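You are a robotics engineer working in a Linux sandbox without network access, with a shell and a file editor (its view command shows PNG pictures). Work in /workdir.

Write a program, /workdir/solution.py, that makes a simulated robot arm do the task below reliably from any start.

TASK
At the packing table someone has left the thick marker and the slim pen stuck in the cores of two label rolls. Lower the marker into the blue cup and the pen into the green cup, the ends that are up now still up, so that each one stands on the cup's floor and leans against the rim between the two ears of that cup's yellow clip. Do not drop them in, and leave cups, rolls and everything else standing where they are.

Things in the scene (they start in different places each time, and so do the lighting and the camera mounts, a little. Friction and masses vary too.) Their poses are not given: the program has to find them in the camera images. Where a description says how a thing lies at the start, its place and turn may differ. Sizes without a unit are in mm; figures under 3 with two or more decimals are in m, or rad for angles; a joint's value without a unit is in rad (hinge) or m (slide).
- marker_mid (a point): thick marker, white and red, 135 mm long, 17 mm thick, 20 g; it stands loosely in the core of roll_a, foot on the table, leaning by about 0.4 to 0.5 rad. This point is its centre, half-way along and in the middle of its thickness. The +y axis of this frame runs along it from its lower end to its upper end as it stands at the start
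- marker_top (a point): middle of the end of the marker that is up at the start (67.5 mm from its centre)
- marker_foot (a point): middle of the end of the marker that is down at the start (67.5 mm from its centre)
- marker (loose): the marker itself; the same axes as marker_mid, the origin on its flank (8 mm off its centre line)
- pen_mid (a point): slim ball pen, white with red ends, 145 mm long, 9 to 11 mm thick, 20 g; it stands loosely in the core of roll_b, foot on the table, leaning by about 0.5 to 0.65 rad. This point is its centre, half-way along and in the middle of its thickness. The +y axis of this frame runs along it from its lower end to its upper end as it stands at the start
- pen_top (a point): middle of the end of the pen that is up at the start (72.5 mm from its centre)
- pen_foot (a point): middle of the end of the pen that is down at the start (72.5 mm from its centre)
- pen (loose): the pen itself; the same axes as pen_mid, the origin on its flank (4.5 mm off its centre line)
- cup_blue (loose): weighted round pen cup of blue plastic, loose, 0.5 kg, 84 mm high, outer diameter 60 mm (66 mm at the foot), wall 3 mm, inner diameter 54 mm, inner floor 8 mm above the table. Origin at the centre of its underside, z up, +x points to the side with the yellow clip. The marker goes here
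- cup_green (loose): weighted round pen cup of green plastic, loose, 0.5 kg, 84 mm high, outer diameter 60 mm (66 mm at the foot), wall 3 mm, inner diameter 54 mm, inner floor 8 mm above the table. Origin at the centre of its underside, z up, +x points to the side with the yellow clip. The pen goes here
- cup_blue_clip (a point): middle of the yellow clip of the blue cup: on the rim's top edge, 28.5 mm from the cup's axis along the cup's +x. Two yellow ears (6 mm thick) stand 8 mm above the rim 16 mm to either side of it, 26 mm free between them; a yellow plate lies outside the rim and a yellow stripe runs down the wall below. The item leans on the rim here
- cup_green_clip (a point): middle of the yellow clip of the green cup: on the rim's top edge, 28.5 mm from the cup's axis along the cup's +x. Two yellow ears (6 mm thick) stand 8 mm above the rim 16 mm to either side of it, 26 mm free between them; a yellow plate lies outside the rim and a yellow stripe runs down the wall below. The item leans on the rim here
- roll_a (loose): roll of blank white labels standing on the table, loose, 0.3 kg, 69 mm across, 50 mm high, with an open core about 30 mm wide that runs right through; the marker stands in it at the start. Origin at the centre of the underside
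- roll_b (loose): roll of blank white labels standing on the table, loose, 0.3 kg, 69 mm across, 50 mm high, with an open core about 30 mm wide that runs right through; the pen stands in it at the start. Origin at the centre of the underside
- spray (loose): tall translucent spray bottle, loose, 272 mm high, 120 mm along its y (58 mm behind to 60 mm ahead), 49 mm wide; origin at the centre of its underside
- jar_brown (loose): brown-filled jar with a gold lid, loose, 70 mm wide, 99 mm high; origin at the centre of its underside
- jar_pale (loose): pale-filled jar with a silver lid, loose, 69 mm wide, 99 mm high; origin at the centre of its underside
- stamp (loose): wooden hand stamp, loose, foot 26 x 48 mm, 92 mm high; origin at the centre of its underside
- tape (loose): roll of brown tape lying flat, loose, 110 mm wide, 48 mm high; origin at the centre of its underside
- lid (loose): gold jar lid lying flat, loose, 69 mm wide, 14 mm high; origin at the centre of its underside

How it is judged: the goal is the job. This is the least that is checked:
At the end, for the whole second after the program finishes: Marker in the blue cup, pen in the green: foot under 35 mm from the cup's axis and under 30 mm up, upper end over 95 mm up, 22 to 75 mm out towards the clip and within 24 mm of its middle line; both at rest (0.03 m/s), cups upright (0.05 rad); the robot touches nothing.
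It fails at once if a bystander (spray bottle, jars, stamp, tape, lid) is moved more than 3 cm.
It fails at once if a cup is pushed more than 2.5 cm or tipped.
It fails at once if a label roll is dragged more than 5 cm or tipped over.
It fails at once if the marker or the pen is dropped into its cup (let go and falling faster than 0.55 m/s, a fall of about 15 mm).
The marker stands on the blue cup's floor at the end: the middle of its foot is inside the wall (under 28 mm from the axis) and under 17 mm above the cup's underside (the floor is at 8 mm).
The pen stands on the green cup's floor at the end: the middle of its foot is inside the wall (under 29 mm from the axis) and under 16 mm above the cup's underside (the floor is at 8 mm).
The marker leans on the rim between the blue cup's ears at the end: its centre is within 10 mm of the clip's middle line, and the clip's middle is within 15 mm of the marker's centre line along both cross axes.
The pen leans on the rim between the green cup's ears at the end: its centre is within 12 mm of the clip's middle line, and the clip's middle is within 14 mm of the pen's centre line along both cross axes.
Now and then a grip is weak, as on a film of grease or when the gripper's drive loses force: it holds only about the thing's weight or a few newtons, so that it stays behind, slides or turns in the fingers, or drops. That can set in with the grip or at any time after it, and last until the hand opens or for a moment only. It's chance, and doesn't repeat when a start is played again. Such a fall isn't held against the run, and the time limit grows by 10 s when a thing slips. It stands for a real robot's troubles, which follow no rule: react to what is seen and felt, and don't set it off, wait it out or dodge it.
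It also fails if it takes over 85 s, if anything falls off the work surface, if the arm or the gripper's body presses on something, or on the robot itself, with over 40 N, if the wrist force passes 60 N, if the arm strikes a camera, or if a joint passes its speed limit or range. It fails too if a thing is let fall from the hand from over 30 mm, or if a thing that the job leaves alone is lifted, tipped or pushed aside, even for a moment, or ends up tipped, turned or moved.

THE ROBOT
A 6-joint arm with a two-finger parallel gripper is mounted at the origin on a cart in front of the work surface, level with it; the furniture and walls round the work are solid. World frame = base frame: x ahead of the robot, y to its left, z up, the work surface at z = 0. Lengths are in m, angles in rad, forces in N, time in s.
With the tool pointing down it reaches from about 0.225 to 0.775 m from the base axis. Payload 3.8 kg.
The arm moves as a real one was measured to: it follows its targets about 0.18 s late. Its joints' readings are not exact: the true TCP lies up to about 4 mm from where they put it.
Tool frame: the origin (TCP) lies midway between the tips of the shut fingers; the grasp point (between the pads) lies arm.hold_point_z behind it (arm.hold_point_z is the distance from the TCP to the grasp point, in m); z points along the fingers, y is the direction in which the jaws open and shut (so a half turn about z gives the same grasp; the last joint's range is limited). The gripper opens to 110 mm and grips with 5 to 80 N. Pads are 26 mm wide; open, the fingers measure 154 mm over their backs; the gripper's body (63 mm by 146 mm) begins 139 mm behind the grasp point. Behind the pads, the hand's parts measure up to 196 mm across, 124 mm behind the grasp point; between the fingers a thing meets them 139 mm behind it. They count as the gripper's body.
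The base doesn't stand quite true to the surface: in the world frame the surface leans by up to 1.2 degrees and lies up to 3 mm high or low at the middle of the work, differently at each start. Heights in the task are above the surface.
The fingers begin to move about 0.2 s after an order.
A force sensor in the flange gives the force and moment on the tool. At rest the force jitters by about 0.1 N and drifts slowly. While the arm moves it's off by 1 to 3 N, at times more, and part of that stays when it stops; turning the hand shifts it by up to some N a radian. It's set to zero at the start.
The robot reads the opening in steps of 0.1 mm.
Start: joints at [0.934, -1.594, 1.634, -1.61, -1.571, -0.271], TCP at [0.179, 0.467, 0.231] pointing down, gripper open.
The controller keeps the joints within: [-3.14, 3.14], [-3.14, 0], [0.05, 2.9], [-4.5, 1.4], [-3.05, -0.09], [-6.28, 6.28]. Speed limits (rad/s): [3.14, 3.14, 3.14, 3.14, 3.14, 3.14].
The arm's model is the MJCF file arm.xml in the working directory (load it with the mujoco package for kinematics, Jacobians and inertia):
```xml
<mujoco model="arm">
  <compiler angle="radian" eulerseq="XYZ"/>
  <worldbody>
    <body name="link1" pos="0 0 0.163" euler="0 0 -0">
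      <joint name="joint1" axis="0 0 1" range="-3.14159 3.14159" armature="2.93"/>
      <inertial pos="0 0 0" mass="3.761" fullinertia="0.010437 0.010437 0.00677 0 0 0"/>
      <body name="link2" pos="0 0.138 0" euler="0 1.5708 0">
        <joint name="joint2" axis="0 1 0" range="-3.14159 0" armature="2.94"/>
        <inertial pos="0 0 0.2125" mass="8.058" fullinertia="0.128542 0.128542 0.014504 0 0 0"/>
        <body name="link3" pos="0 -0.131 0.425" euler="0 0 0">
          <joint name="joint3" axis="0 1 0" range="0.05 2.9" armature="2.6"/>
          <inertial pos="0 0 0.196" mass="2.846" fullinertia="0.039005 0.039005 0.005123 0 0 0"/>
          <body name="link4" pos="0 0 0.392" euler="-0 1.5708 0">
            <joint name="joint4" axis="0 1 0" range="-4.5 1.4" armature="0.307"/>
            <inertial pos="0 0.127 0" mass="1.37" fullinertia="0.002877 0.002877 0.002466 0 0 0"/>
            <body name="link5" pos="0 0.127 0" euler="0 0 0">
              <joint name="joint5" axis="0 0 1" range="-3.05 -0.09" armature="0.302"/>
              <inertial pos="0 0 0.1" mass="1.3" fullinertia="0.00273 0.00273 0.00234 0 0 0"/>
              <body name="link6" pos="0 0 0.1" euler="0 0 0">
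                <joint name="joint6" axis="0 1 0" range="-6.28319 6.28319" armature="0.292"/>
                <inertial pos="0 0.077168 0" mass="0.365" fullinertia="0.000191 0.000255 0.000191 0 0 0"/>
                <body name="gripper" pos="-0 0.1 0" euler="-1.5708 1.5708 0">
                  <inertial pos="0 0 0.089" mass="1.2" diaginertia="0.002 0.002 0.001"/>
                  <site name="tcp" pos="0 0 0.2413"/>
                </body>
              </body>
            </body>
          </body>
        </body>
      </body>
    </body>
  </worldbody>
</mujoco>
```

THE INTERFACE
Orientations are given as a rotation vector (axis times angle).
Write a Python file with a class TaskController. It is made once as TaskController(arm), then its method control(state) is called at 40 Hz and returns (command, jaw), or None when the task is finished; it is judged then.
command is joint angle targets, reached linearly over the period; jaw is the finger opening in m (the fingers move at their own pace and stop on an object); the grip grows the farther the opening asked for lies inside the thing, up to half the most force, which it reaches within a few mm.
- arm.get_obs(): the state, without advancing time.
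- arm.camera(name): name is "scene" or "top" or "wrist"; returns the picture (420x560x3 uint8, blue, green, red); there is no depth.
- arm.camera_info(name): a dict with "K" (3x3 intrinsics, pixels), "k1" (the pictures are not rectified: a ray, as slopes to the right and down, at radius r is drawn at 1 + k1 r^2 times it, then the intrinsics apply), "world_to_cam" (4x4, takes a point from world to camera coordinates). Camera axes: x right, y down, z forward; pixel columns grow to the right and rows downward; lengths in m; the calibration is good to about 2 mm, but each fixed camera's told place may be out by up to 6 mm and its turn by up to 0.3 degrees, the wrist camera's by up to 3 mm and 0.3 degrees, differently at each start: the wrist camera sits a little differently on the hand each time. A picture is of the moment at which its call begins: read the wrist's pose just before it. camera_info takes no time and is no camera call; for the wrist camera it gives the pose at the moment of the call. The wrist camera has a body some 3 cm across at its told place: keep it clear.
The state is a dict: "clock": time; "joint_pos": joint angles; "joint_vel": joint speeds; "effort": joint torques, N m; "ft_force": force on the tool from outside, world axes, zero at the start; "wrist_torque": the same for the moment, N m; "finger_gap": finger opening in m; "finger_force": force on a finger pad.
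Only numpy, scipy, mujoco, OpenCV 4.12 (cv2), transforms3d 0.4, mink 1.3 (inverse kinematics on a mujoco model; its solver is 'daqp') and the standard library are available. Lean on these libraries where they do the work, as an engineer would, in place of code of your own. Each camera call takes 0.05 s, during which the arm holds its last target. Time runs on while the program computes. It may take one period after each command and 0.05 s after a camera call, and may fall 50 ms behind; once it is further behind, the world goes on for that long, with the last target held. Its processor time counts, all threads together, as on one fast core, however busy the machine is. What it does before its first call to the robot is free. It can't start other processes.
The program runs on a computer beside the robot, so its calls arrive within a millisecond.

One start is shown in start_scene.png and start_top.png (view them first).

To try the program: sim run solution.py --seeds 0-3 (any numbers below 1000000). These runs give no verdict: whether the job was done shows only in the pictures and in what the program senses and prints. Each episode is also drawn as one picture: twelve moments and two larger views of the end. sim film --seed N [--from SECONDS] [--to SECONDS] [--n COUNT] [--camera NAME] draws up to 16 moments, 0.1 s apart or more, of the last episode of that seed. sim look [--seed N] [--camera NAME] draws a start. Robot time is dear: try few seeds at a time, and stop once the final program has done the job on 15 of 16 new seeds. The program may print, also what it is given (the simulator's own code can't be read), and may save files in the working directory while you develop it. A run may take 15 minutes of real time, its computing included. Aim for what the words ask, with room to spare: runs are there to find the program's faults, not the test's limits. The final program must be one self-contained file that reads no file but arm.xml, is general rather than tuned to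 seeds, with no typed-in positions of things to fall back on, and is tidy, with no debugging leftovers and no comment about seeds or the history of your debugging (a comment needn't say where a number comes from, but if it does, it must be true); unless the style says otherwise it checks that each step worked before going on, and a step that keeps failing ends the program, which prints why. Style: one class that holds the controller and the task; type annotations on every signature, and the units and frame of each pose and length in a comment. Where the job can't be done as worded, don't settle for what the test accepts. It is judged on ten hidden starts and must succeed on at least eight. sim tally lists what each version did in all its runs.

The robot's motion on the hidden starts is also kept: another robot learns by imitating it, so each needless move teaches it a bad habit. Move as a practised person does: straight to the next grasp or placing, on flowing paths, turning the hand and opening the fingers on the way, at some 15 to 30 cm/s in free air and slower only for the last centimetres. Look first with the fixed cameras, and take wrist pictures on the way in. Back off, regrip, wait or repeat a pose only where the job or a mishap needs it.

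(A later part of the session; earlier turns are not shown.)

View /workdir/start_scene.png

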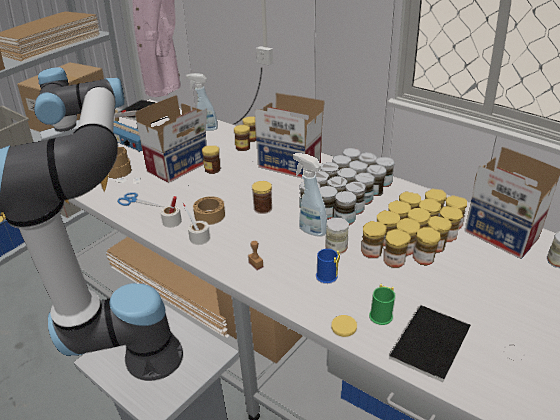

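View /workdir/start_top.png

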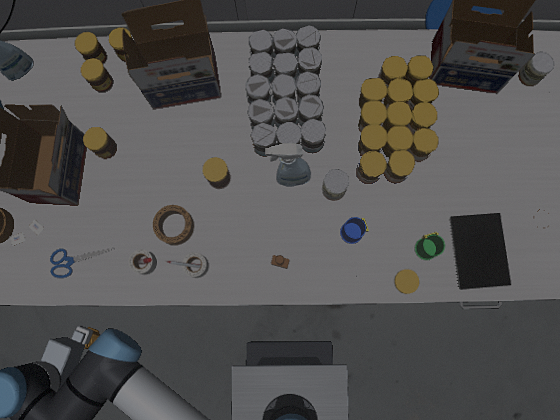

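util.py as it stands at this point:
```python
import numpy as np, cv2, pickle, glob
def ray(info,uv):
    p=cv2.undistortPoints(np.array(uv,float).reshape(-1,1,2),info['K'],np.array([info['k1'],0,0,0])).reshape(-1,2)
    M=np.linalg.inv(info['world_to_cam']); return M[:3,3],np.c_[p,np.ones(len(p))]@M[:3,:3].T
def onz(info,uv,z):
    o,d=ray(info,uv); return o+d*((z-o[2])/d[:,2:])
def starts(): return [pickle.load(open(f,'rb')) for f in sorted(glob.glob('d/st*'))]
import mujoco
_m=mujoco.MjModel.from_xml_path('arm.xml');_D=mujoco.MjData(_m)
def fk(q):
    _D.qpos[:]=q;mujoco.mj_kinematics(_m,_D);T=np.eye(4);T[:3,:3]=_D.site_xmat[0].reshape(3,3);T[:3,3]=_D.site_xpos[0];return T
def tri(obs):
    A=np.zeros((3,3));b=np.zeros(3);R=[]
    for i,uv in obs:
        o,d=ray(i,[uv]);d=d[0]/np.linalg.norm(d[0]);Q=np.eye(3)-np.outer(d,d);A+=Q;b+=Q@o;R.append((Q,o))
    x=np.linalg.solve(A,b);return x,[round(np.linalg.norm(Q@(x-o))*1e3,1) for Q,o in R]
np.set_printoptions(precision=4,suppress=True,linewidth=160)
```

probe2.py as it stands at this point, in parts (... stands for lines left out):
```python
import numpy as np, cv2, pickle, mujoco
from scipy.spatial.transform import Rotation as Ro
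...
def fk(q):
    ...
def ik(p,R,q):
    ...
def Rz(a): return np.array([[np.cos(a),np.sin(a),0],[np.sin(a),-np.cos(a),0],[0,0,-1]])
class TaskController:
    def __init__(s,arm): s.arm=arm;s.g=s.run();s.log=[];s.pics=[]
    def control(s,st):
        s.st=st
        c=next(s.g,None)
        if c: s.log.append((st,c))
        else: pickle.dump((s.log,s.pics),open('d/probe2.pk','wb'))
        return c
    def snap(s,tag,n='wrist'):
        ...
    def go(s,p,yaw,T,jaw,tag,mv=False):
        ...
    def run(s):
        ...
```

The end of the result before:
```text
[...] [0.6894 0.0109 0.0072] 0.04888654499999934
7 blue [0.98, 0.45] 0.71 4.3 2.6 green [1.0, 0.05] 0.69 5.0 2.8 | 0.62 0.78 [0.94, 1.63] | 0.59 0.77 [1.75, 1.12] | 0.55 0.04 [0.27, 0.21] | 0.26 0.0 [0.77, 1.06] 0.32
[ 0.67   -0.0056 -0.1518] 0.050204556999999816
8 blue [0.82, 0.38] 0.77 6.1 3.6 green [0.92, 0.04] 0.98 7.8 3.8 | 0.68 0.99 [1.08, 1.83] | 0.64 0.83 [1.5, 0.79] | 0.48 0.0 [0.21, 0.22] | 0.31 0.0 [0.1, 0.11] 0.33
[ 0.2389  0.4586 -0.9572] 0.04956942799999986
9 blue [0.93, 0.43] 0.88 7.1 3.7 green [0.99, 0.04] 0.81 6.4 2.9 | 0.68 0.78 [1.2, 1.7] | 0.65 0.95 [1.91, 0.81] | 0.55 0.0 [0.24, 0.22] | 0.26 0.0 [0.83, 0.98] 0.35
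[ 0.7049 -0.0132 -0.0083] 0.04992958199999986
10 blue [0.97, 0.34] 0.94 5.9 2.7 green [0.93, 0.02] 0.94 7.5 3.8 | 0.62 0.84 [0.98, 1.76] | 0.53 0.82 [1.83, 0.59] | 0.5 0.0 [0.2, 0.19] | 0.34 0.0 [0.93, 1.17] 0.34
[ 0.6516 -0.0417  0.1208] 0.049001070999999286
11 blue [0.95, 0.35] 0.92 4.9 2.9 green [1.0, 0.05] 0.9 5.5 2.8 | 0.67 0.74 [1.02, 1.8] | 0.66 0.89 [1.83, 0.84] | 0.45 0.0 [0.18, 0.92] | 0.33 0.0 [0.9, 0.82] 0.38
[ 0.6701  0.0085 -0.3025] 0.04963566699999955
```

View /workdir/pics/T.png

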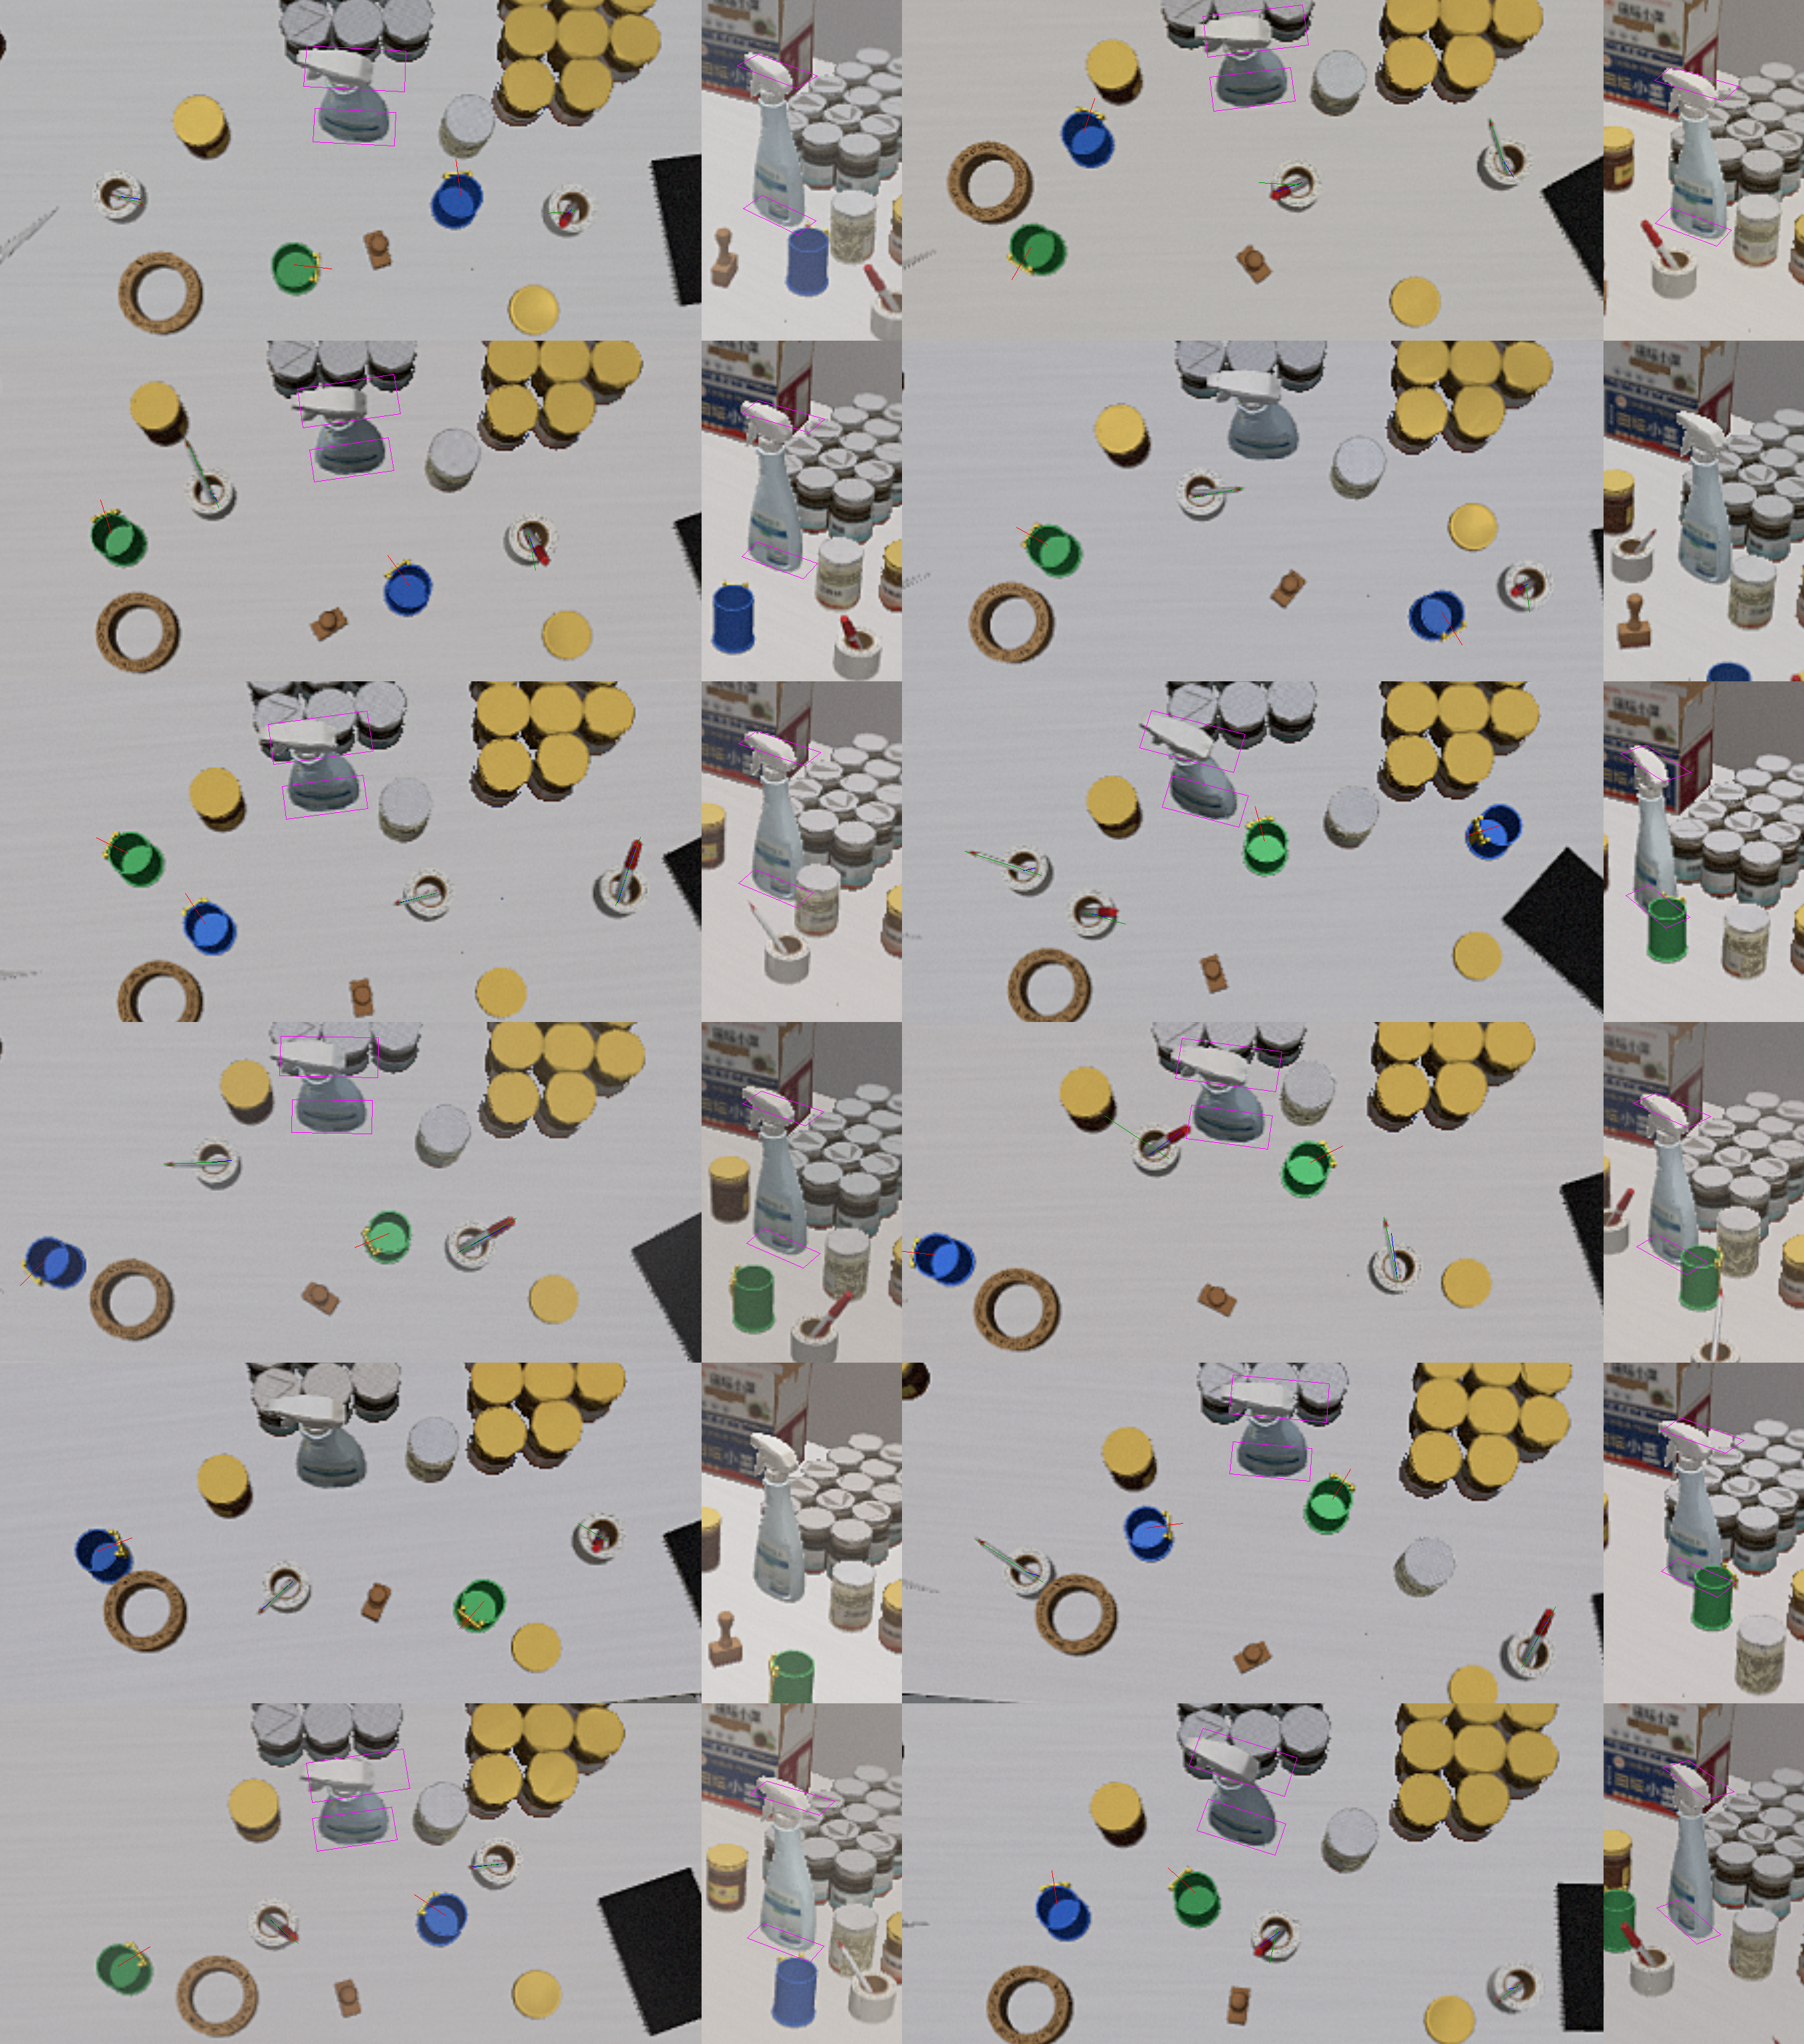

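```bash
cd /workdir; cat > p2.txt <<'E'


def rotation_of(pose: Array) -> Array:
    """Tool rotation matrices of one or many poses."""
    ahead = bearing(pose[..., 3])
    down = np.stack([ahead, np.cross(ahead, UP), 0 * ahead - UP], -1)
    tilt = np.concatenate([pose[..., 4:], np.zeros_like(pose[..., :1])], -1)
    return Rotation.from_rotvec(tilt).as_matrix() @ down


def pose_of(position: Array, rotation: Array) -> Array:
    """Poses of one or many TCP positions and tool rotation matrices."""
    fingers = rotation[..., 2]
    tilt = unit(np.cross(-UP, fingers)) * np.arccos(np.clip(-fingers[..., 2:], -1, 1))
    ahead = Rotation.from_rotvec(-tilt).apply(rotation[..., 0].copy())
    heading = np.arctan2(ahead[..., 1:2], ahead[..., :1])
    return np.concatenate([position, heading, tilt[..., :2]], -1)


def to_world(pose: Array, points: Array) -> Array:
    """Points of the tool frame as they lie in the world at one or many poses."""
    return points @ np.swapaxes(rotation_of(pose), -1, -2) + pose[..., None, :3]


def matching_poses(held: Array, line: Array, rolls: Array) -> Array:
    """Poses that lay a held line (tool frame) on a world line, one per roll about that line.

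    At no roll the jaws open level.
    """
    axis, own = unit(line[1] - line[0]), unit(held[1] - held[0])
    level = unit(np.cross(axis, UP))
    jaw = np.cos(rolls)[:, None] * level + np.sin(rolls)[:, None] * np.cross(axis, level)
    own_jaw = unit(np.array([0, 1, 0]) - own[1] * own)
    rotation = (np.stack([0 * jaw + axis, jaw, np.cross(axis, jaw)], -1)
                @ np.array([own, own_jaw, np.cross(own, own_jaw)]))
    return pose_of(line[0] - rotation @ held[0], rotation)


def held_line(item: Record, slant: float, station: float, depth: float) -> Array:
    """The item's line, tool frame, with a station held at a depth behind the fingertips.

    slant is its angle to the fingers; its foot swings towards the wrist camera.
    """
    axis = np.array([np.sin(slant), 0, -np.cos(slant)])
    return np.outer([-station, item.length - station], axis) - depth * UP


def finger_points(gap: float, way: float) -> Array:
    """Points on the edges of one finger, tool frame; way is its side along y, +1 or -1."""
    return np.array([(x, way * (gap / 2 + back * min(0.001 + 0.5 * depth, 0.028)), -depth)
                     for depth in (0, 0.02, 0.05, 0.09, 0.14) for back in (0, 1)
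                     for x in (-TIP_HALF_WIDTH, TIP_HALF_WIDTH)])


def hand_points(gap: float) -> Array:
    """Points on the fingers, the gripper's body and the wrist camera, tool frame."""
    body = [(x, y, z) for x in (-0.033, 0.033) for y in np.linspace(-0.075, 0.075, 7)
            for z in (-0.143, -0.19, -0.24)]
    ends = [(0, y, z) for y in (-0.075, 0, 0.075) for z in (-0.143, -0.19)]
    camera = [(-0.085, y, z) for y in (-0.03, 0.005, 0.04) for z in (-0.2, -0.24)]
    return np.vstack([finger_points(gap, 1), finger_points(gap, -1), body, ends, camera])


def clearance(points: Array, obstacles: Array) -> Array:
    """Least distance from each set of points to the obstacles, negative inside one."""
    points, obstacles = points[..., None].astype(np.float32), obstacles.astype(np.float32)
    beside = np.sqrt((points[..., 0, :] - obstacles[:, 0]) ** 2
                     + (points[..., 1, :] - obstacles[:, 1]) ** 2) - obstacles[:, 2]
    return np.maximum(beside, points[..., 2, :] - obstacles[:, 3]).min((-1, -2))


def stroke(start: float, change: Array, duration: float, ramp: float = RAMP) -> Record:
    """A smooth change of pose that speeds up, cruises and slows down; times in s."""
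    return Record(start=start, change=change, duration=duration, ramp=min(ramp, duration / 2))


def pose_along(base: Array, strokes: list[Record], time: Array | float) -> Array:
    """The pose at one or many times, as the sum of overlapping strokes from a base pose."""
    def run_up(elapsed: Array, ramp: float) -> Array:
        share = np.clip(elapsed / ramp, 0, 1)
        return ramp * (share ** 3 - share ** 4 / 2) + np.maximum(elapsed - ramp, 0)

    time = np.asarray(time)[..., None]
    pose = base + 0 * time
    for s in strokes:
        cruise = s.duration - s.ramp
        done = run_up(time - s.start, s.ramp) - run_up(time - s.start - cruise, s.ramp)
        pose = pose + s.change * done / cruise
    return pose


def shift(vector: Array) -> Array:
    """The change of pose that moves the hand by a vector without turning it."""
    return np.r_[vector, 0, 0, 0]


class TaskController:
    """Runs the task as a generator that yields one command per control period."""

    def __init__(self, arm: Any) -> None:
        cv2.setNumThreads(1)
        self.arm = arm
        model = mujoco.MjModel.from_xml_path("arm.xml")
        self.commanded, self.measured = mink.Configuration(model), mink.Configuration(model)
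        self.tcp_task = mink.FrameTask("tcp", "site", position_cost=1.0, orientation_cost=0.3)
        self.limits = [mink.ConfigurationLimit(model)]
        self.items = [Record(**shape) for shape in ITEMS]
        self.cups: dict[str, Record] = {}
        self.spray = np.zeros(3)  # x, y, heading
        self.mount_error = np.zeros(3)  # true minus told place of the wrist camera, tool frame
        self.state: dict[str, Any] = {}
        self.time = 0.0  # along the strokes, s
        self.base = np.zeros(6)  # pose that the strokes add to
        self.strokes: list[Record] = []
        self.jaw = 0.11  # opening asked for
        self.forces: list[Array] = []  # one reading per period
        self.steps = self.run()

    def control(self, state: dict[str, Any]) -> Command | None:
        self.state = state
        self.forces.append(np.array(state["ft_force"]))
        try:
            return next(self.steps, None)
        except RuntimeError as reason:
            print(f"Stopped: {reason}")
            return None

    # ---------------------------------------------------------------- the task

    def run(self) -> Steps:
        self.commanded.update(np.array(self.state["joint_pos"]))
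        self.base = self.hand_pose()
        self.calibrate_wrist()
        self.survey()
        for item in self.best_order():
            yield from self.deliver(item)
        yield from self.finish()
        yield from self.wait(LAG)
        print("Done: both items stand in their cups and lean in the clips.")

    def deliver(self, item: Record) -> Steps:
        """Bring one item to its cup, starting afresh from wherever a mishap leaves it."""
        for _ in range(ATTEMPTS):
            trouble = (yield from self.pick(item)) or (yield from self.place(item))
            if not trouble:
                return
            print(f"{self.state['clock']:.1f} s: the {item.name} {trouble}")
            raise RuntimeError("todo")
        raise RuntimeError(f"the {item.name} was not placed in {ATTEMPTS} attempts")

    def pick(self, item: Record) -> Steps:
        """Reach for the item, watching it on the way in, and grip it. Returns what went wrong."""
        grip = self.choose_grip(item)

        def target() -> Array:
            return matching_poses(grip.held, item.track.x[:2], grip.pick_roll)[0]

        self.jaw = 2 * item.radius + PICK_ROOM
        way_in = 0.085 * rotation_of(target())[:, 2]
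        over = self.travel(target(), way_in, 1.0, self.obstacles(item), hand_points(self.jaw))
        sightings = 0
        for moment in (-0.45, -0.1, 0.2, 0.45):
            yield from self.follow(over + moment)
            sightings += self.watch_item((yield from self.glance()), item)
            self.steer(target())
        yield from self.finish()
        if sightings < 2:
            return "was not seen where it was expected"
        yield from self.wait(0.05)
        self.jaw = 2 * item.radius - SQUEEZE
        yield from self.wait(0.55)
        pose = self.hand_pose()
        held = (item.track.x[:2] - pose[:3]) @ rotation_of(pose) * [1, 0, 1]
        item.held = Record(x=held, P=covariance((0.001, 0.0005, 0.001), (0.002, 0.002, 0.002),
                                                (0.0005, 0.0002, 0.0005)))
        return None

    def place(self, item: Record) -> Steps:
        """Carry the held item to its cup, stand it in and let go. Returns what went wrong."""
        cup = self.cups[item.cup]
        obstacles = self.obstacles(item)
        roll = self.best_roll(item.held.x, self.release_line(item), item, obstacles)[1]

        def target() -> Array:
            return matching_poses(item.held.x, self.release_line(item), roll)[0] + shift(HOVER * UP)

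        line = to_world(self.goal(), item.held.x)
        way_out = unit(unit(line[1] - line[0]) + UP)
        self.leave(way_out * (CARRY_HEIGHT - line[0, 2]) / way_out[2], 0.95)
        foot = self.release_line(item)[0] + HOVER * UP
        way_in = foot - (cup.track.x[0] + CARRY_HEIGHT * UP)
        points = np.vstack([hand_points(2 * item.radius), np.linspace(*item.held.x, 8)])
        over = self.travel(target(), way_in, 1.15, obstacles, points)
        for moment in (-0.9, -0.45, -0.1, 0.2, 0.5, 0.8):
            yield from self.follow(over + moment)
            view = yield from self.glance()
            self.watch_cup(view, item)
            self.steer(target())
        depth = HOVER + 0.006
        self.strokes.append(stroke(self.end() - 0.3, shift(-depth * UP), depth / CREEP + 0.2, 0.2))
        yield from self.follow(over + 1.3)
        while self.time < self.end() + LAG:
            if self.forces[-1][2] - np.median(self.forces[-12:-2], axis=0)[2] > 1.5:
                break
            yield self.command()
        self.halt()
        yield from self.wait(0.15)
        yield from self.glance()
        self.jaw = 2 * item.radius + RELEASE_ROOM
        yield from self.wait(0.4)
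        item.track = Record(x=to_world(self.goal(), item.held.x))
        item.holder = item.cup
        self.leave(-0.075 * rotation_of(self.goal())[:, 2], 0.8)
        yield from self.follow(self.time + 0.4)
        yield from self.glance()
        return None

    # ---------------------------------------------------------------- seeing

    def look(self, camera: str) -> Record:
        """Take a picture, balanced so that the table is grey, with the robot masked out."""
        self.state = self.arm.get_obs()
        info = self.arm.camera_info(camera)
        image = self.arm.camera(camera)
        gain = 180 / np.maximum(np.percentile(image[20:300:8, 100:460:8], 70, axis=(0, 1)), 1)
        place = np.linalg.inv(info["world_to_cam"])
        view = Record(image=cv2.transform(image.astype(np.float32), np.diag(gain)),
                      K=np.array(info["K"]), k1=info["k1"], eye=place[:3, 3], axes=place[:3, :3],
                      clear=np.ones(image.shape[:2], np.float32), pose=self.hand_pose())
        if camera == "wrist":
            view.eye = view.eye + rotation_of(view.pose) @ self.mount_error
            for way in (1, -1):
                hide(view, to_world(view.pose, finger_points(self.state["finger_gap"], way)), 0.001)
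            view.clear[BODY_ROW:] = 0
        else:
            joints = np.vstack([self.measured.data.xpos, view.pose[:3]])
            for link in zip(joints[:-1], joints[1:]):
                hide(view, np.array(link), 0.08)
        return view

    def glance(self) -> Steps:
        """Take a wrist picture on the move; longer steps around it make up for its pause."""
        yield self.command(2 * PERIOD)
        view = self.look("wrist")
        self.time += PERIOD
        return view

    def calibrate_wrist(self) -> None:
        """Find how the wrist camera sits on the hand from where it sees the open fingertips."""
        view = in_tool_frame(self.look("wrist"))
        view.clear[:] = 1
        half = self.state["finger_gap"] / 2
        offsets, outward = [], []
        for way in (1, -1):
            for x in np.linspace(-0.010, 0.008, 12):
                offsets.append((x, way * half, 0))
                outward.append((0, -0.001 * way, 0))
            for depth in np.linspace(0.005, 0.030, 12):
                offsets.append((-TIP_HALF_WIDTH, way * (half + 0.5 * depth), -depth))
                outward.append((-0.001, 0.0003 * way, 0))
        group = (np.ones((len(offsets), 1)), np.array(offsets), np.array(outward), "brown")
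        prior = Record(x=np.zeros((1, 3)), P=covariance((0.002, 0.002, 0.002), (0, 0, 0)))
        fit = fit_outline(view, prior, lambda x: [group], (8, 3, 2))
        if fit.support < 0.6:
            raise RuntimeError("the wrist camera does not show the fingertips")
        self.mount_error = -fit.x[0]

    def survey(self) -> None:
        """Find the cups, the rolls with their items and the spray bottle from above."""
        view = self.look("top")
        for colour in ("blue", "green"):
            score, place = spots_of(view, colour, CUP_HEIGHT / 2, (0, 0.031), (0.044, 0.052), 1)[0]
            if score < 0.55:
                raise RuntimeError(f"the {colour} cup is not to be seen")
            track = Record(x=place[None], P=covariance((0.005, 0.005, 0.001), (0, 0, 0)))
            track = fit_outline(view, track, lambda x: cup_outline(view, colour, x), (4, 2))
            track.P = covariance(SURVEY_ERROR, (0, 0, 0))
            votes = 0.02 * clip_scores(view, track.x[0], HEADINGS)
            self.cups[colour] = Record(track=track, votes=votes, heading=HEADINGS[votes.argmax()])
        self.spray = fit_spray(view, [cup.track.x[0] for cup in self.cups.values()])

        ring = ROLL_HEIGHT * UP + 0.021 * bearing(HEADINGS)
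        rolls = [place for _, place in spots_of(view, "brown", ROLL_HEIGHT, (0.018, 0.023),
                                                (0.027, 0.033), 5)
                 if np.percentile(shade(view, place + ring, "brown"), 35) > 0.3][:2]
        if len(rolls) < 2:
            raise RuntimeError("the two label rolls are not to be seen")
        finds = [[best_line(view, item, lines_in_roll(item, roll)) for roll in rolls]
                 for item in self.items]
        swap = finds[0][1][0] + finds[1][0][0] > finds[0][0][0] + finds[1][1][0]
        for item, options, index in zip(self.items, finds, (1, 0) if swap else (0, 1)):
            score, line = options[index]
            if score < 1:
                raise RuntimeError(f"the {item.name} is not to be seen in its roll")
            item.roll, item.holder = rolls[index], "roll"
            item.track = Record(x=np.vstack([line, item.roll]), P=covariance(
                SURVEY_ERROR, (0.003, 0.003, 0.001), (0.005, 0.005, 0.004), (1e-4, 1e-4, 1e-4)))

    def watch_item(self, view: Record, item: Record) -> bool:
        """Refine a free item's line from a wrist picture; false if the picture does not fit."""
        prior = drifted(item.track)
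        fit = fit_outline(view, prior, lambda x: item_outline(view, item, x),
                          search_reaches(view, prior), item.length)
        if fit.support < 0.5:
            return False
        item.track = fit
        if item.holder == "roll":
            item.roll = fit.x[2]
        return True

    def watch_cup(self, view: Record, item: Record) -> bool:
        """Refine the place and heading of the held item's cup; false if it is not seen."""
        cup = self.cups[item.cup]
        hide(view, to_world(view.pose, item.held.x), item.radius + 0.001)
        prior = drifted(cup.track)
        fit = fit_outline(view, prior, lambda x: cup_outline(view, item.cup, x),
                          search_reaches(view, prior))
        if fit.support < 0.5:
            return False
        cup.track = fit
        cup.votes = 0.7 * cup.votes + clip_scores(view, fit.x[0], HEADINGS)
        cup.heading = HEADINGS[cup.votes.argmax()]
        return True

    # ---------------------------------------------------------------- planning

    def release_line(self, item: Record) -> Array:
        """The item's line when let go: on the floor, just short of the wall and of the rim."""
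        cup = self.cups[item.cup]
        return leaning_lines(item, cup.track.x[0], CUP_BORE - FOOT_ROOM, CUP_FLOOR, cup.heading,
                             item.lean)

    def obstacles(self, item: Record) -> Array:
        """What the hand must avoid while it deals with the item, margins included."""
        across = bearing(self.spray[2] + np.pi / 2)[:2]
        rows = [(*(self.spray[:2] + along * across), 0.043, SPRAY_HEIGHT + 0.02)
                for along in (-0.04, -0.013, 0.013, 0.04)]
        for colour, cup in self.cups.items():
            margin = 0.001 if colour == item.cup else 0.008
            rows.append((*cup.track.x[0, :2], 0.036 + margin, cup.track.x[0, 2] + EAR_TOP + margin))
        for other in self.items:
            rows.append((*other.roll[:2], ROLL_RADIUS + 0.003, other.roll[2] + ROLL_HEIGHT))
            if other is not item:
                rows += [(x, y, other.radius + 0.012, z + 0.015)
                         for x, y, z in np.linspace(*other.track.x[:2], 5)[1:]]
        return np.array(rows)

    def best_roll(self, held: Array, line: Array, item: Record, obstacles: Array
                  ) -> tuple[float, Array]:
        """Cost and angle of the best roll of the hand about a line: upright and clear of things."""
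        poses = matching_poses(held, line, ROLLS)
        room = clearance(to_world(poses, hand_points(2 * item.radius + PICK_ROOM)), obstacles)
        cost = (poses[:, 4:] ** 2).sum(1) + 0.1 * ROLLS ** 2 + 100 * np.maximum(-room, 0)
        return cost.min(), ROLLS[[cost.argmin()]]

    def choose_grip(self, item: Record) -> Record:
        """The line to hold (tool frame) and the hand's roll that suit both the pick and the cup."""
        obstacles, grips = self.obstacles(item), []
        for slant in item.lean + np.array([0, -0.2, -0.35, 0.2, 0.4]):
            held = held_line(item, slant, item.grip, GRIP_DEPTH)
            pick_cost, roll = self.best_roll(held, item.track.x[:2], item, obstacles)
            place_cost, _ = self.best_roll(held, self.release_line(item), item, obstacles)
            grips.append(Record(cost=pick_cost + place_cost, held=held, pick_roll=roll))
            if grips[0].cost < 0.04:
                break
        return min(grips, key=lambda grip: grip.cost)

    def best_order(self) -> list[Record]:
        """The items in the order that makes for the least travel."""
        def length(order: list[Record]) -> float:
            stops = [self.base[:3]] + [line[1] for item in order
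                                       for line in (item.track.x, self.release_line(item))]
            return np.linalg.norm(np.diff(stops, axis=0), axis=1).sum()

        return min(self.items, self.items[::-1], key=length)

    def travel(self, goal: Array, way_in: Array, time_in: float, obstacles: Array,
               points: Array) -> float:
        """Add a flowing path to a pose, ending with the straight way in, which takes time_in.

        The path bows as far as it must to keep the points (tool frame) off the obstacles.
        Returns the time at which the hand has come over the goal and is on its way in.
        """
        origin = self.goal()
        change = goal - shift(way_in) - origin
        swing = np.arctan2(goal[1], goal[0]) - np.arctan2(origin[1], origin[0])
        change[3] = swing + wrap(change[3] - swing)
        last_joint = np.arctan2(goal[1], goal[0]) - origin[3] - change[3] - np.pi
        if abs(last_joint) > 5.4:
            change[3] += 2 * np.pi * np.sign(last_joint)
        start = max(self.time, self.end() - BLEND)
        inward = -unit((origin + goal)[:3] * [1, 1, 0])
        options = []
        for back, up in BOWS:
            bow = shift(back * inward + up * UP)
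            length = np.hypot(np.linalg.norm(change[:3]), 2.6 * np.linalg.norm(bow))
            duration = RAMP + max(length / SPEED, abs(change[3] - swing) / TURN_SPEED,
                                  np.linalg.norm(change[4:]) / TILT_SPEED, 0.25)
            half = 0.6 * duration
            strokes = [stroke(start, change, duration), stroke(start, bow, half, half),
                       stroke(start + duration - half, -bow, half, half),
                       stroke(start + duration - BLEND, shift(way_in), time_in)]
            poses = pose_along(self.base, self.strokes + strokes,
                               start + np.linspace(0.3, duration - 0.2, 30))
            room = clearance(to_world(poses, points), obstacles).min()
            options.append((np.linalg.norm(bow) + 50 * max(-room, 0), start + duration, strokes))
            if room >= 0:
                break
        _, over, strokes = min(options, key=lambda option: option[0])
        self.strokes += strokes
        return over

    # ---------------------------------------------------------------- moving

    def hand_pose(self) -> Array:
        """The pose that the joints' readings give."""
        self.measured.update(np.array(self.state["joint_pos"]))
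        tcp = self.measured.get_transform_frame_to_world("tcp", "site")
        return pose_of(tcp.translation(), tcp.rotation().as_matrix())

    def goal(self) -> Array:
        """The pose at which the strokes will end."""
        return self.base + sum(s.change for s in self.strokes)

    def end(self) -> float:
        """The time at which the strokes will end."""
        return max([self.time] + [s.start + s.duration for s in self.strokes])

    def leave(self, vector: Array, duration: float) -> None:
        self.strokes.append(stroke(self.time, shift(vector), duration))

    def steer(self, goal: Array) -> None:
        """Bend the motion under way so that it ends at a corrected pose."""
        change = goal - self.goal()
        change[3] = wrap(change[3])
        size = max(np.linalg.norm(change[:3]) / 0.06, np.linalg.norm(change[3:]) / 0.6)
        self.strokes.append(stroke(self.time, change, 0.3 + size))

    def halt(self) -> None:
        """Stop where the hand now is, taking back the part of the targets it has yet to follow."""
        heading = pose_along(self.base, self.strokes, self.time)[3]
        self.base, self.strokes = self.hand_pose(), []
        self.base[3] = heading + wrap(self.base[3] - heading)

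    def command(self, step: float = PERIOD) -> Command:
        """Advance along the strokes and solve for the joints."""
        self.time += step
        for done in [s for s in self.strokes if s.start + s.duration <= self.time]:
            self.base = self.base + done.change
        self.strokes = [s for s in self.strokes if s.start + s.duration > self.time]
        self.solve_joints(self.commanded, pose_along(self.base, self.strokes, self.time), 2)
        return self.commanded.q, self.jaw

    def solve_joints(self, joints: mink.Configuration, pose: Array, rounds: int) -> None:
        self.tcp_task.set_target(mink.SE3.from_rotation_and_translation(
            mink.SO3.from_matrix(rotation_of(pose)), pose[:3]))
        for _ in range(rounds):
            step = mink.solve_ik(joints, [self.tcp_task], 1.0, "daqp", 1e-6, limits=self.limits)
            joints.integrate_inplace(step, 1.0)

    def follow(self, until: float) -> Steps:
        while self.time < until:
            yield self.command()

    def wait(self, duration: float) -> Steps:
        yield from self.follow(self.time + duration)

    def finish(self) -> Steps:
        yield from self.follow(self.end())
E
python - <<'E'
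s=open('/workdir/p1.txt').read()
s=s.replace('''start: Array, reaches''','''reaches''').replace("start.copy(), np","track.x.copy(), np")
s=s.replace('''
# Items, m and rad.''','''BODY_ROW = 310  # px: the gripper's body fills the wrist picture from about here down

# Motion, in m, rad and s.
SPEED, TURN_SPEED, TILT_SPEED, CREEP = 0.27, 1.6, 0.7, 0.014
RAMP = 0.5  # to speed up or slow down
BLEND = 0.45  # by which one leg of a path overlaps the next
LAG = 0.2  # of the arm behind its targets
CARRY_HEIGHT = 0.135  # of a carried item's foot
HOVER = 0.006  # above the cup's floor, where the foot starts to feel for it
FOOT_ROOM = 0.003  # left between the foot and the cup's wall
PICK_ROOM, RELEASE_ROOM, SQUEEZE = 0.028, 0.014, 0.004  # opening relative to the item's thickness
GRIP_DEPTH = 0.012  # of the gripped station behind the fingertips
ROLLS = np.linspace(-1.2, 1.2, 13)  # of the hand about the item, to choose from
BOWS = ((0, 0), (0, 0.03), (0.04, 0), (0.04, 0.03), (0.08, 0.03), (0.13, 0.04))  # inward, up
ATTEMPTS = 5

HEADINGS = np.radians(np.arange(360.0))
SURVEY_ERROR = (0.006, 0.006, 0.004)  # deviation of a place found with the top camera, m

# Items, m and rad.''')
s+='''

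def hide(view: Record, points: Array, margin: float) -> None:
    """Mark as not clear the part of the picture within a margin of the points' convex hull."""
    corners = margin * np.array([(1, 1), (1, -1), (-1, 1), (-1, -1)]) @ view.axes[:, :2].T
    pixels = project(view, (points[:, None] + corners).reshape(-1, 3))
    cv2.fillConvexPoly(view.clear, cv2.convexHull(np.round(pixels).astype(np.int32)), 0)


def in_tool_frame(view: Record) -> Record:
    """The same wrist picture, for points given in the tool frame."""
    rotation = rotation_of(view.pose)
    return Record(**{**vars(view), "eye": (view.eye - view.pose[:3]) @ rotation,
                     "axes": rotation.T @ view.axes})


def cup_outline(view: Record, colour: str, x: Array) -> list[tuple]:
    """Outline group of a cup whose one control point is the middle of its underside."""
    rings = ((CUP_RIM, CUP_HEIGHT), (CUP_FOOT, 0), (CUP_FOOT, 0.005))
    offsets, outward = ring_outline(view, x[0], rings)
    return [(np.ones((len(offsets), 1)), offsets, outward, colour)]


def lines_in_roll(item: Record, roll: Array) -> Array:
    return np.vstack([leaning_lines(item, roll, CORE_BORE, 0, HEADINGS[::3], item.rest + change)
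                      for change in (-0.06, -0.03, 0, 0.03, 0.06)])


def best_line(view: Record, item: Record, lines: Array) -> tuple[float, Array]:
    scores = likeness(view, item, lines)
    return float(scores.max()), lines[scores.argmax()]


def drifted(track: Record) -> Record:
    """The track, less sure by how much the arm's errors may change between two pictures."""
    return Record(x=track.x, P=track.P + covariance((5e-4,) * 3, *[(2e-4,) * 3] * len(track.x)))


def search_reaches(view: Record, track: Record) -> tuple[float, ...]:
    """Shrinking search widths (px), starting from what the track's uncertainty calls for."""
    doubt = np.sqrt(track.P.diagonal().max()) * view.K[0, 0] / np.linalg.norm(track.x[0] - view.eye)
    return (14, 10, 6, 4, 2) if doubt > 3 else (5, 3, 2)
'''
open('/workdir/solution.py','w').write(s+open('/workdir/p2.txt').read())
E
cat > t2.py <<'E'
from solution import *
import solution as S, pickle, time
from util import starts
class Arm:
    def get_obs(s): return s.o
    def camera_info(s,n): return s.d[n][0]
    def camera(s,n): return s.d[n][1]
def draw(view,groups,x,c=None,s=70):
    im=np.clip(view.image*(.6+.4*view.clear[...,None]),0,255).astype('u1')
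    if c is None: c=project(view,x.mean(0))
    o=np.clip(np.round(c).astype(int)-s,0,[560-2*s,420-2*s]);k=420/(2*s)
    im=cv2.resize(im[o[1]:o[1]+2*s,o[0]:o[0]+2*s],(420,420),interpolation=cv2.INTER_CUBIC)
    for w,off,out,col in groups:
        for sg in((-1,1) if col=='white' else (0,)):
            for p in project(view,w@x+off+sg*out): cv2.circle(im,tuple(((p-o+.5)*k*8-4).round().astype(int)),9,(255,0,255),-1,cv2.LINE_AA,3)
    return im
def sheet(A,n=4,f='pics/A.png'):
    A=A+[0*A[0]]*(-len(A)%n);cv2.imwrite(f,np.vstack([np.hstack(A[i:i+n]) for i in range(0,len(A),n)]))
if __name__=='__main__':
  for k,d in enumerate(starts()):
    a=Arm();a.d=d;a.o=d['obs'];c=TaskController(a);c.state=a.o;t=time.process_time();c.calibrate_wrist();c.survey();print(k,c.mount_error*1e3,c.spray,time.process_time()-t)
    if k==4: C,A4=c,a
  log,P=pickle.load(open('d/probe2.pk','rb'));c=C;A=[]
  for tag,o,info,im in P[2:]:
    A4.o=o;A4.d={'wrist':(info,im)};v=c.look('wrist');t=time.process_time()
    if tag.startswith('green') or tag=='blue':
        it=c.items[tag!='blue'];it.held=Record(x=np.array([[0,0,-.1],[0,0,-.11]]))
        ok=c.watch_cup(v,it);cup=c.cups[it.cup];print(tag,ok,cup.track.x*1e3,round(cup.track.support,2),np.sqrt(cup.track.P.diagonal())*1e3,np.degrees(cup.heading).round(),time.process_time()-t)
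        if ok and 'mv' not in tag: A.append(draw(v,cup_outline(v,it.cup,cup.track.x),cup.track.x))
    else:
        it=c.items[tag[0]=='p'];ok=c.watch_item(v,it);x=it.track.x;print(tag,ok,x.ravel()*1e3,round(getattr(it.track,'support',0),2),round(np.arccos(unit(x[1]-x[0])[2]),3),round(time.process_time()-t,3))
        if 'mv' not in tag: A.append(draw(v,item_outline(v,it,x),x))
  sheet(A)
E
python t2.py
```

View /workdir/pics/A.png

```text
0 [-2.2113 -0.4303  0.7415] [ 0.6673 -0.005  -0.0145] 0.7806433260000003
1 [-1.7358 -3.1139  0.4311] [ 0.6801 -0.0188  0.096 ] 0.3306462849999998
2 [-2.7788 -0.475  -0.2545] [ 0.6602 -0.0156  0.0803] 0.4014399929999999
3 [-0.5615 -1.1837  1.1993] [ 0.6764 -0.0303 -0.0203] 0.3361526349999999
4 [ 0.2086 -1.1583 -1.668 ] [0.6891 0.0098 0.01  ] 0.48968387000000035
5 [ 1.5644 -0.408  -0.5468] [0.2454 0.479  2.1566] 0.35267644500000017
6 [-0.8327 -0.2584  2.0908] [0.6878 0.0109 0.0054] 0.398541389
7 [-0.8011 -1.7396  0.9167] [ 0.6694 -0.0067 -0.1183] 0.3442776169999995
8 [-1.2881 -1.9233  1.1353] [ 0.2389  0.4611 -0.9486] 0.43278934500000066
9 [-0.3128  0.1619  0.8006] [ 0.7027 -0.0137  0.0003] 0.3521618910000006
10 [-2.0179 -3.1335 -0.9878] [ 0.6508 -0.0418  0.0559] 0.3670510560000002
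11 [-2.8367  0.1211 -0.6571] [ 0.6708  0.0096 -0.1506] 0.5089211770000004
green_mv False [[607.1823 280.4634  -0.0225]] 0.81 [6. 6. 4.] 61.0 0.007070175999999151
green_mv False [[607.1823 280.4634  -0.0225]] 0.81 [6. 6. 4.] 61.0 0.006941804000000218
green_mv False [[607.1823 280.4634  -0.0225]] 0.81 [6. 6. 4.] 61.0 0.006782102000000734
green_mv True [[609.1774 278.1471   1.1303]] 1.0 [2.6378 1.9456 3.4348] 61.0 0.015788761000001372
green_mv True [[610.0877 277.4729   0.1296]] 1.0 [2.2153 1.4896 3.1941] 61.0 0.008037002000000015
green_mv True [[610.8827 277.236   -0.7716]] 0.92 [1.677  1.2017 2.8461] 71.0 0.009829829000000956
green_mv True [[612.3951 276.6444  -4.1565]] 0.9 [0.8821 0.7118 1.5234] 71.0 0.006847743999999878
green_mv True [[612.1452 277.1512  -4.3874]] 0.94 [0.5668 0.532  1.1979] 71.0 0.005376593999999457
green_mv True [[611.6707 277.7225  -4.3709]] 0.94 [0.3931 0.4357 1.0687] 61.0 0.006661202000000088
green_mv True [[611.2266 278.3611  -4.2486]] 0.98 [0.3222 0.3897 1.0337] 62.0 0.005578569000000755
green_mv True [[610.9822 278.707   -4.2215]] 0.98 [0.2591 0.3606 1.0123] 62.0 0.006370730000000435
green_mv True [[610.956  278.8847  -4.1978]] 0.96 [0.2474 0.3441 0.9964] 62.0 0.008399738999999684
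green True [[610.9723 278.9839  -4.2362]] 0.92 [0.2615 0.3388 0.9969] 62.0 0.009600704000000349
green2 True [[609.9716 280.3549  -3.2039]] 0.85 [0.2686 0.2178 0.8437] 62.0 0.015322554000000821
blue True [[506.2491 181.4079  -1.5282]] 0.77 [0.4648 0.2281 1.641 ] 29.0 0.016108158999999844
pen0 True [ 537.5208 -141.3265   -2.5665  511.5922  -66.8058  119.1997  537.2631 -125.0558   -5.2277] 0.84 0.575 0.028
pen1_mv True [ 537.5753 -141.6071   -4.5702  511.5148  -66.8301  116.9374  537.3796 -125.443    -7.26  ] 0.94 0.578 0.015
pen1_mv True [ 537.5633 -141.5557   -5.2029  511.3603  -66.7035  116.208   537.3231 -125.4812   -7.9058] 0.97 0.579 0.016
pen1_mv True [ 537.5339 -141.2465   -5.5711  511.2331  -66.3814  115.8038  537.3134 -125.2072   -8.3053] 0.95 0.579 0.017
pen1_mv True [ 537.5991 -140.6596   -5.5964  511.3357  -65.8504  115.818   537.3562 -124.6909   -8.3741] 0.94 0.578 0.014
pen1_mv True [ 537.7926 -139.9224   -5.4333  511.5221  -65.2305  116.055   537.4762 -124.1143   -8.321 ] 0.95 0.578 0.017
pen1_mv True [ 538.0969 -139.3696   -5.2239  511.7762  -64.7077  116.2719  537.6927 -123.62     -8.2071] 0.97 0.577 0.017
pen1_mv True [ 538.3644 -139.0984   -5.0924  511.8432  -64.3286  116.2938  537.8008 -123.3121   -8.1634] 0.97 0.579 0.012
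pen1 True [ 538.6201 -139.0532   -5.0152  511.9077  -64.1583  116.2494  537.889  -123.2322   -8.1369] 0.97 0.58 0.016
pen2 True [ 537.1034 -138.9331   -2.4525  511.5652  -66.9658  120.8287  536.9302 -125.3248   -5.4064] 0.8 0.555 0.016
pen3 False [ 537.1034 -138.9331   -2.4525  511.5652  -66.9658  120.8287  536.9302 -125.3248   -5.4064] 0.8 0.555 0.01
m0_mv False [ 502.778  -390.6405    3.466   557.7502 -387.7596  126.733   515.     -390.        0.    ] 0 0.42 0.024
m0_mv False [ 502.778  -390.6405    3.466   557.7502 -387.7596  126.733   515.     -390.        0.    ] 0 0.42 0.024
m0_mv False [ 502.778  -390.6405    3.466   557.7502 -387.7596  126.733   515.     -390.        0.    ] 0 0.42 0.022
m0_mv False [ 502.778  -390.6405    3.466   557.7502 -387.7596  126.733   515.     -390.        0.    ] 0 0.42 0.02
m0_mv False [ 502.778  -390.6405    3.466   557.7502 -387.7596  126.733   515.     -390.        0.    ] 0 0.42 0.021
m0_mv False [ 502.778  -390.6405    3.466   557.7502 -387.7596  126.733   515.     -390.        0.    ] 0 0.42 0.019
m0_mv True [ 512.4887 -398.5209    2.1075  568.6002 -394.8189  124.8425  524.8735 -397.1354   -1.4491] 0.89 0.43 0.019
m0_mv True [ 512.5778 -397.7921    1.4442  568.8091 -395.0493  124.1504  524.9914 -396.7268   -2.2352] 0.93 0.43 0.01
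m0_mv True [ 512.4595 -397.1838    0.7916  569.2175 -395.1966  123.27    525.1404 -396.476    -2.9979] 0.96 0.434 0.01
m0_mv True [ 512.3294 -396.954     0.0686  569.4289 -395.3629  122.3929  525.1266 -396.3536   -3.7763] 0.93 0.437 0.012
m0 True [ 512.2904 -396.8562   -0.3968  569.7085 -395.6899  121.7829  525.231  -396.4721   -4.2899] 0.93 0.439 0.012
m1 True [ 509.6332 -392.4969    4.2081  571.433  -394.4317  124.2864  525.9078 -393.9062   -0.4085] 0.75 0.476 0.01
m2 True [ 507.997  -392.7777    6.1161  569.9596 -394.6546  126.0734  524.3304 -394.2074    1.3213] 0.85 0.477 0.012
```

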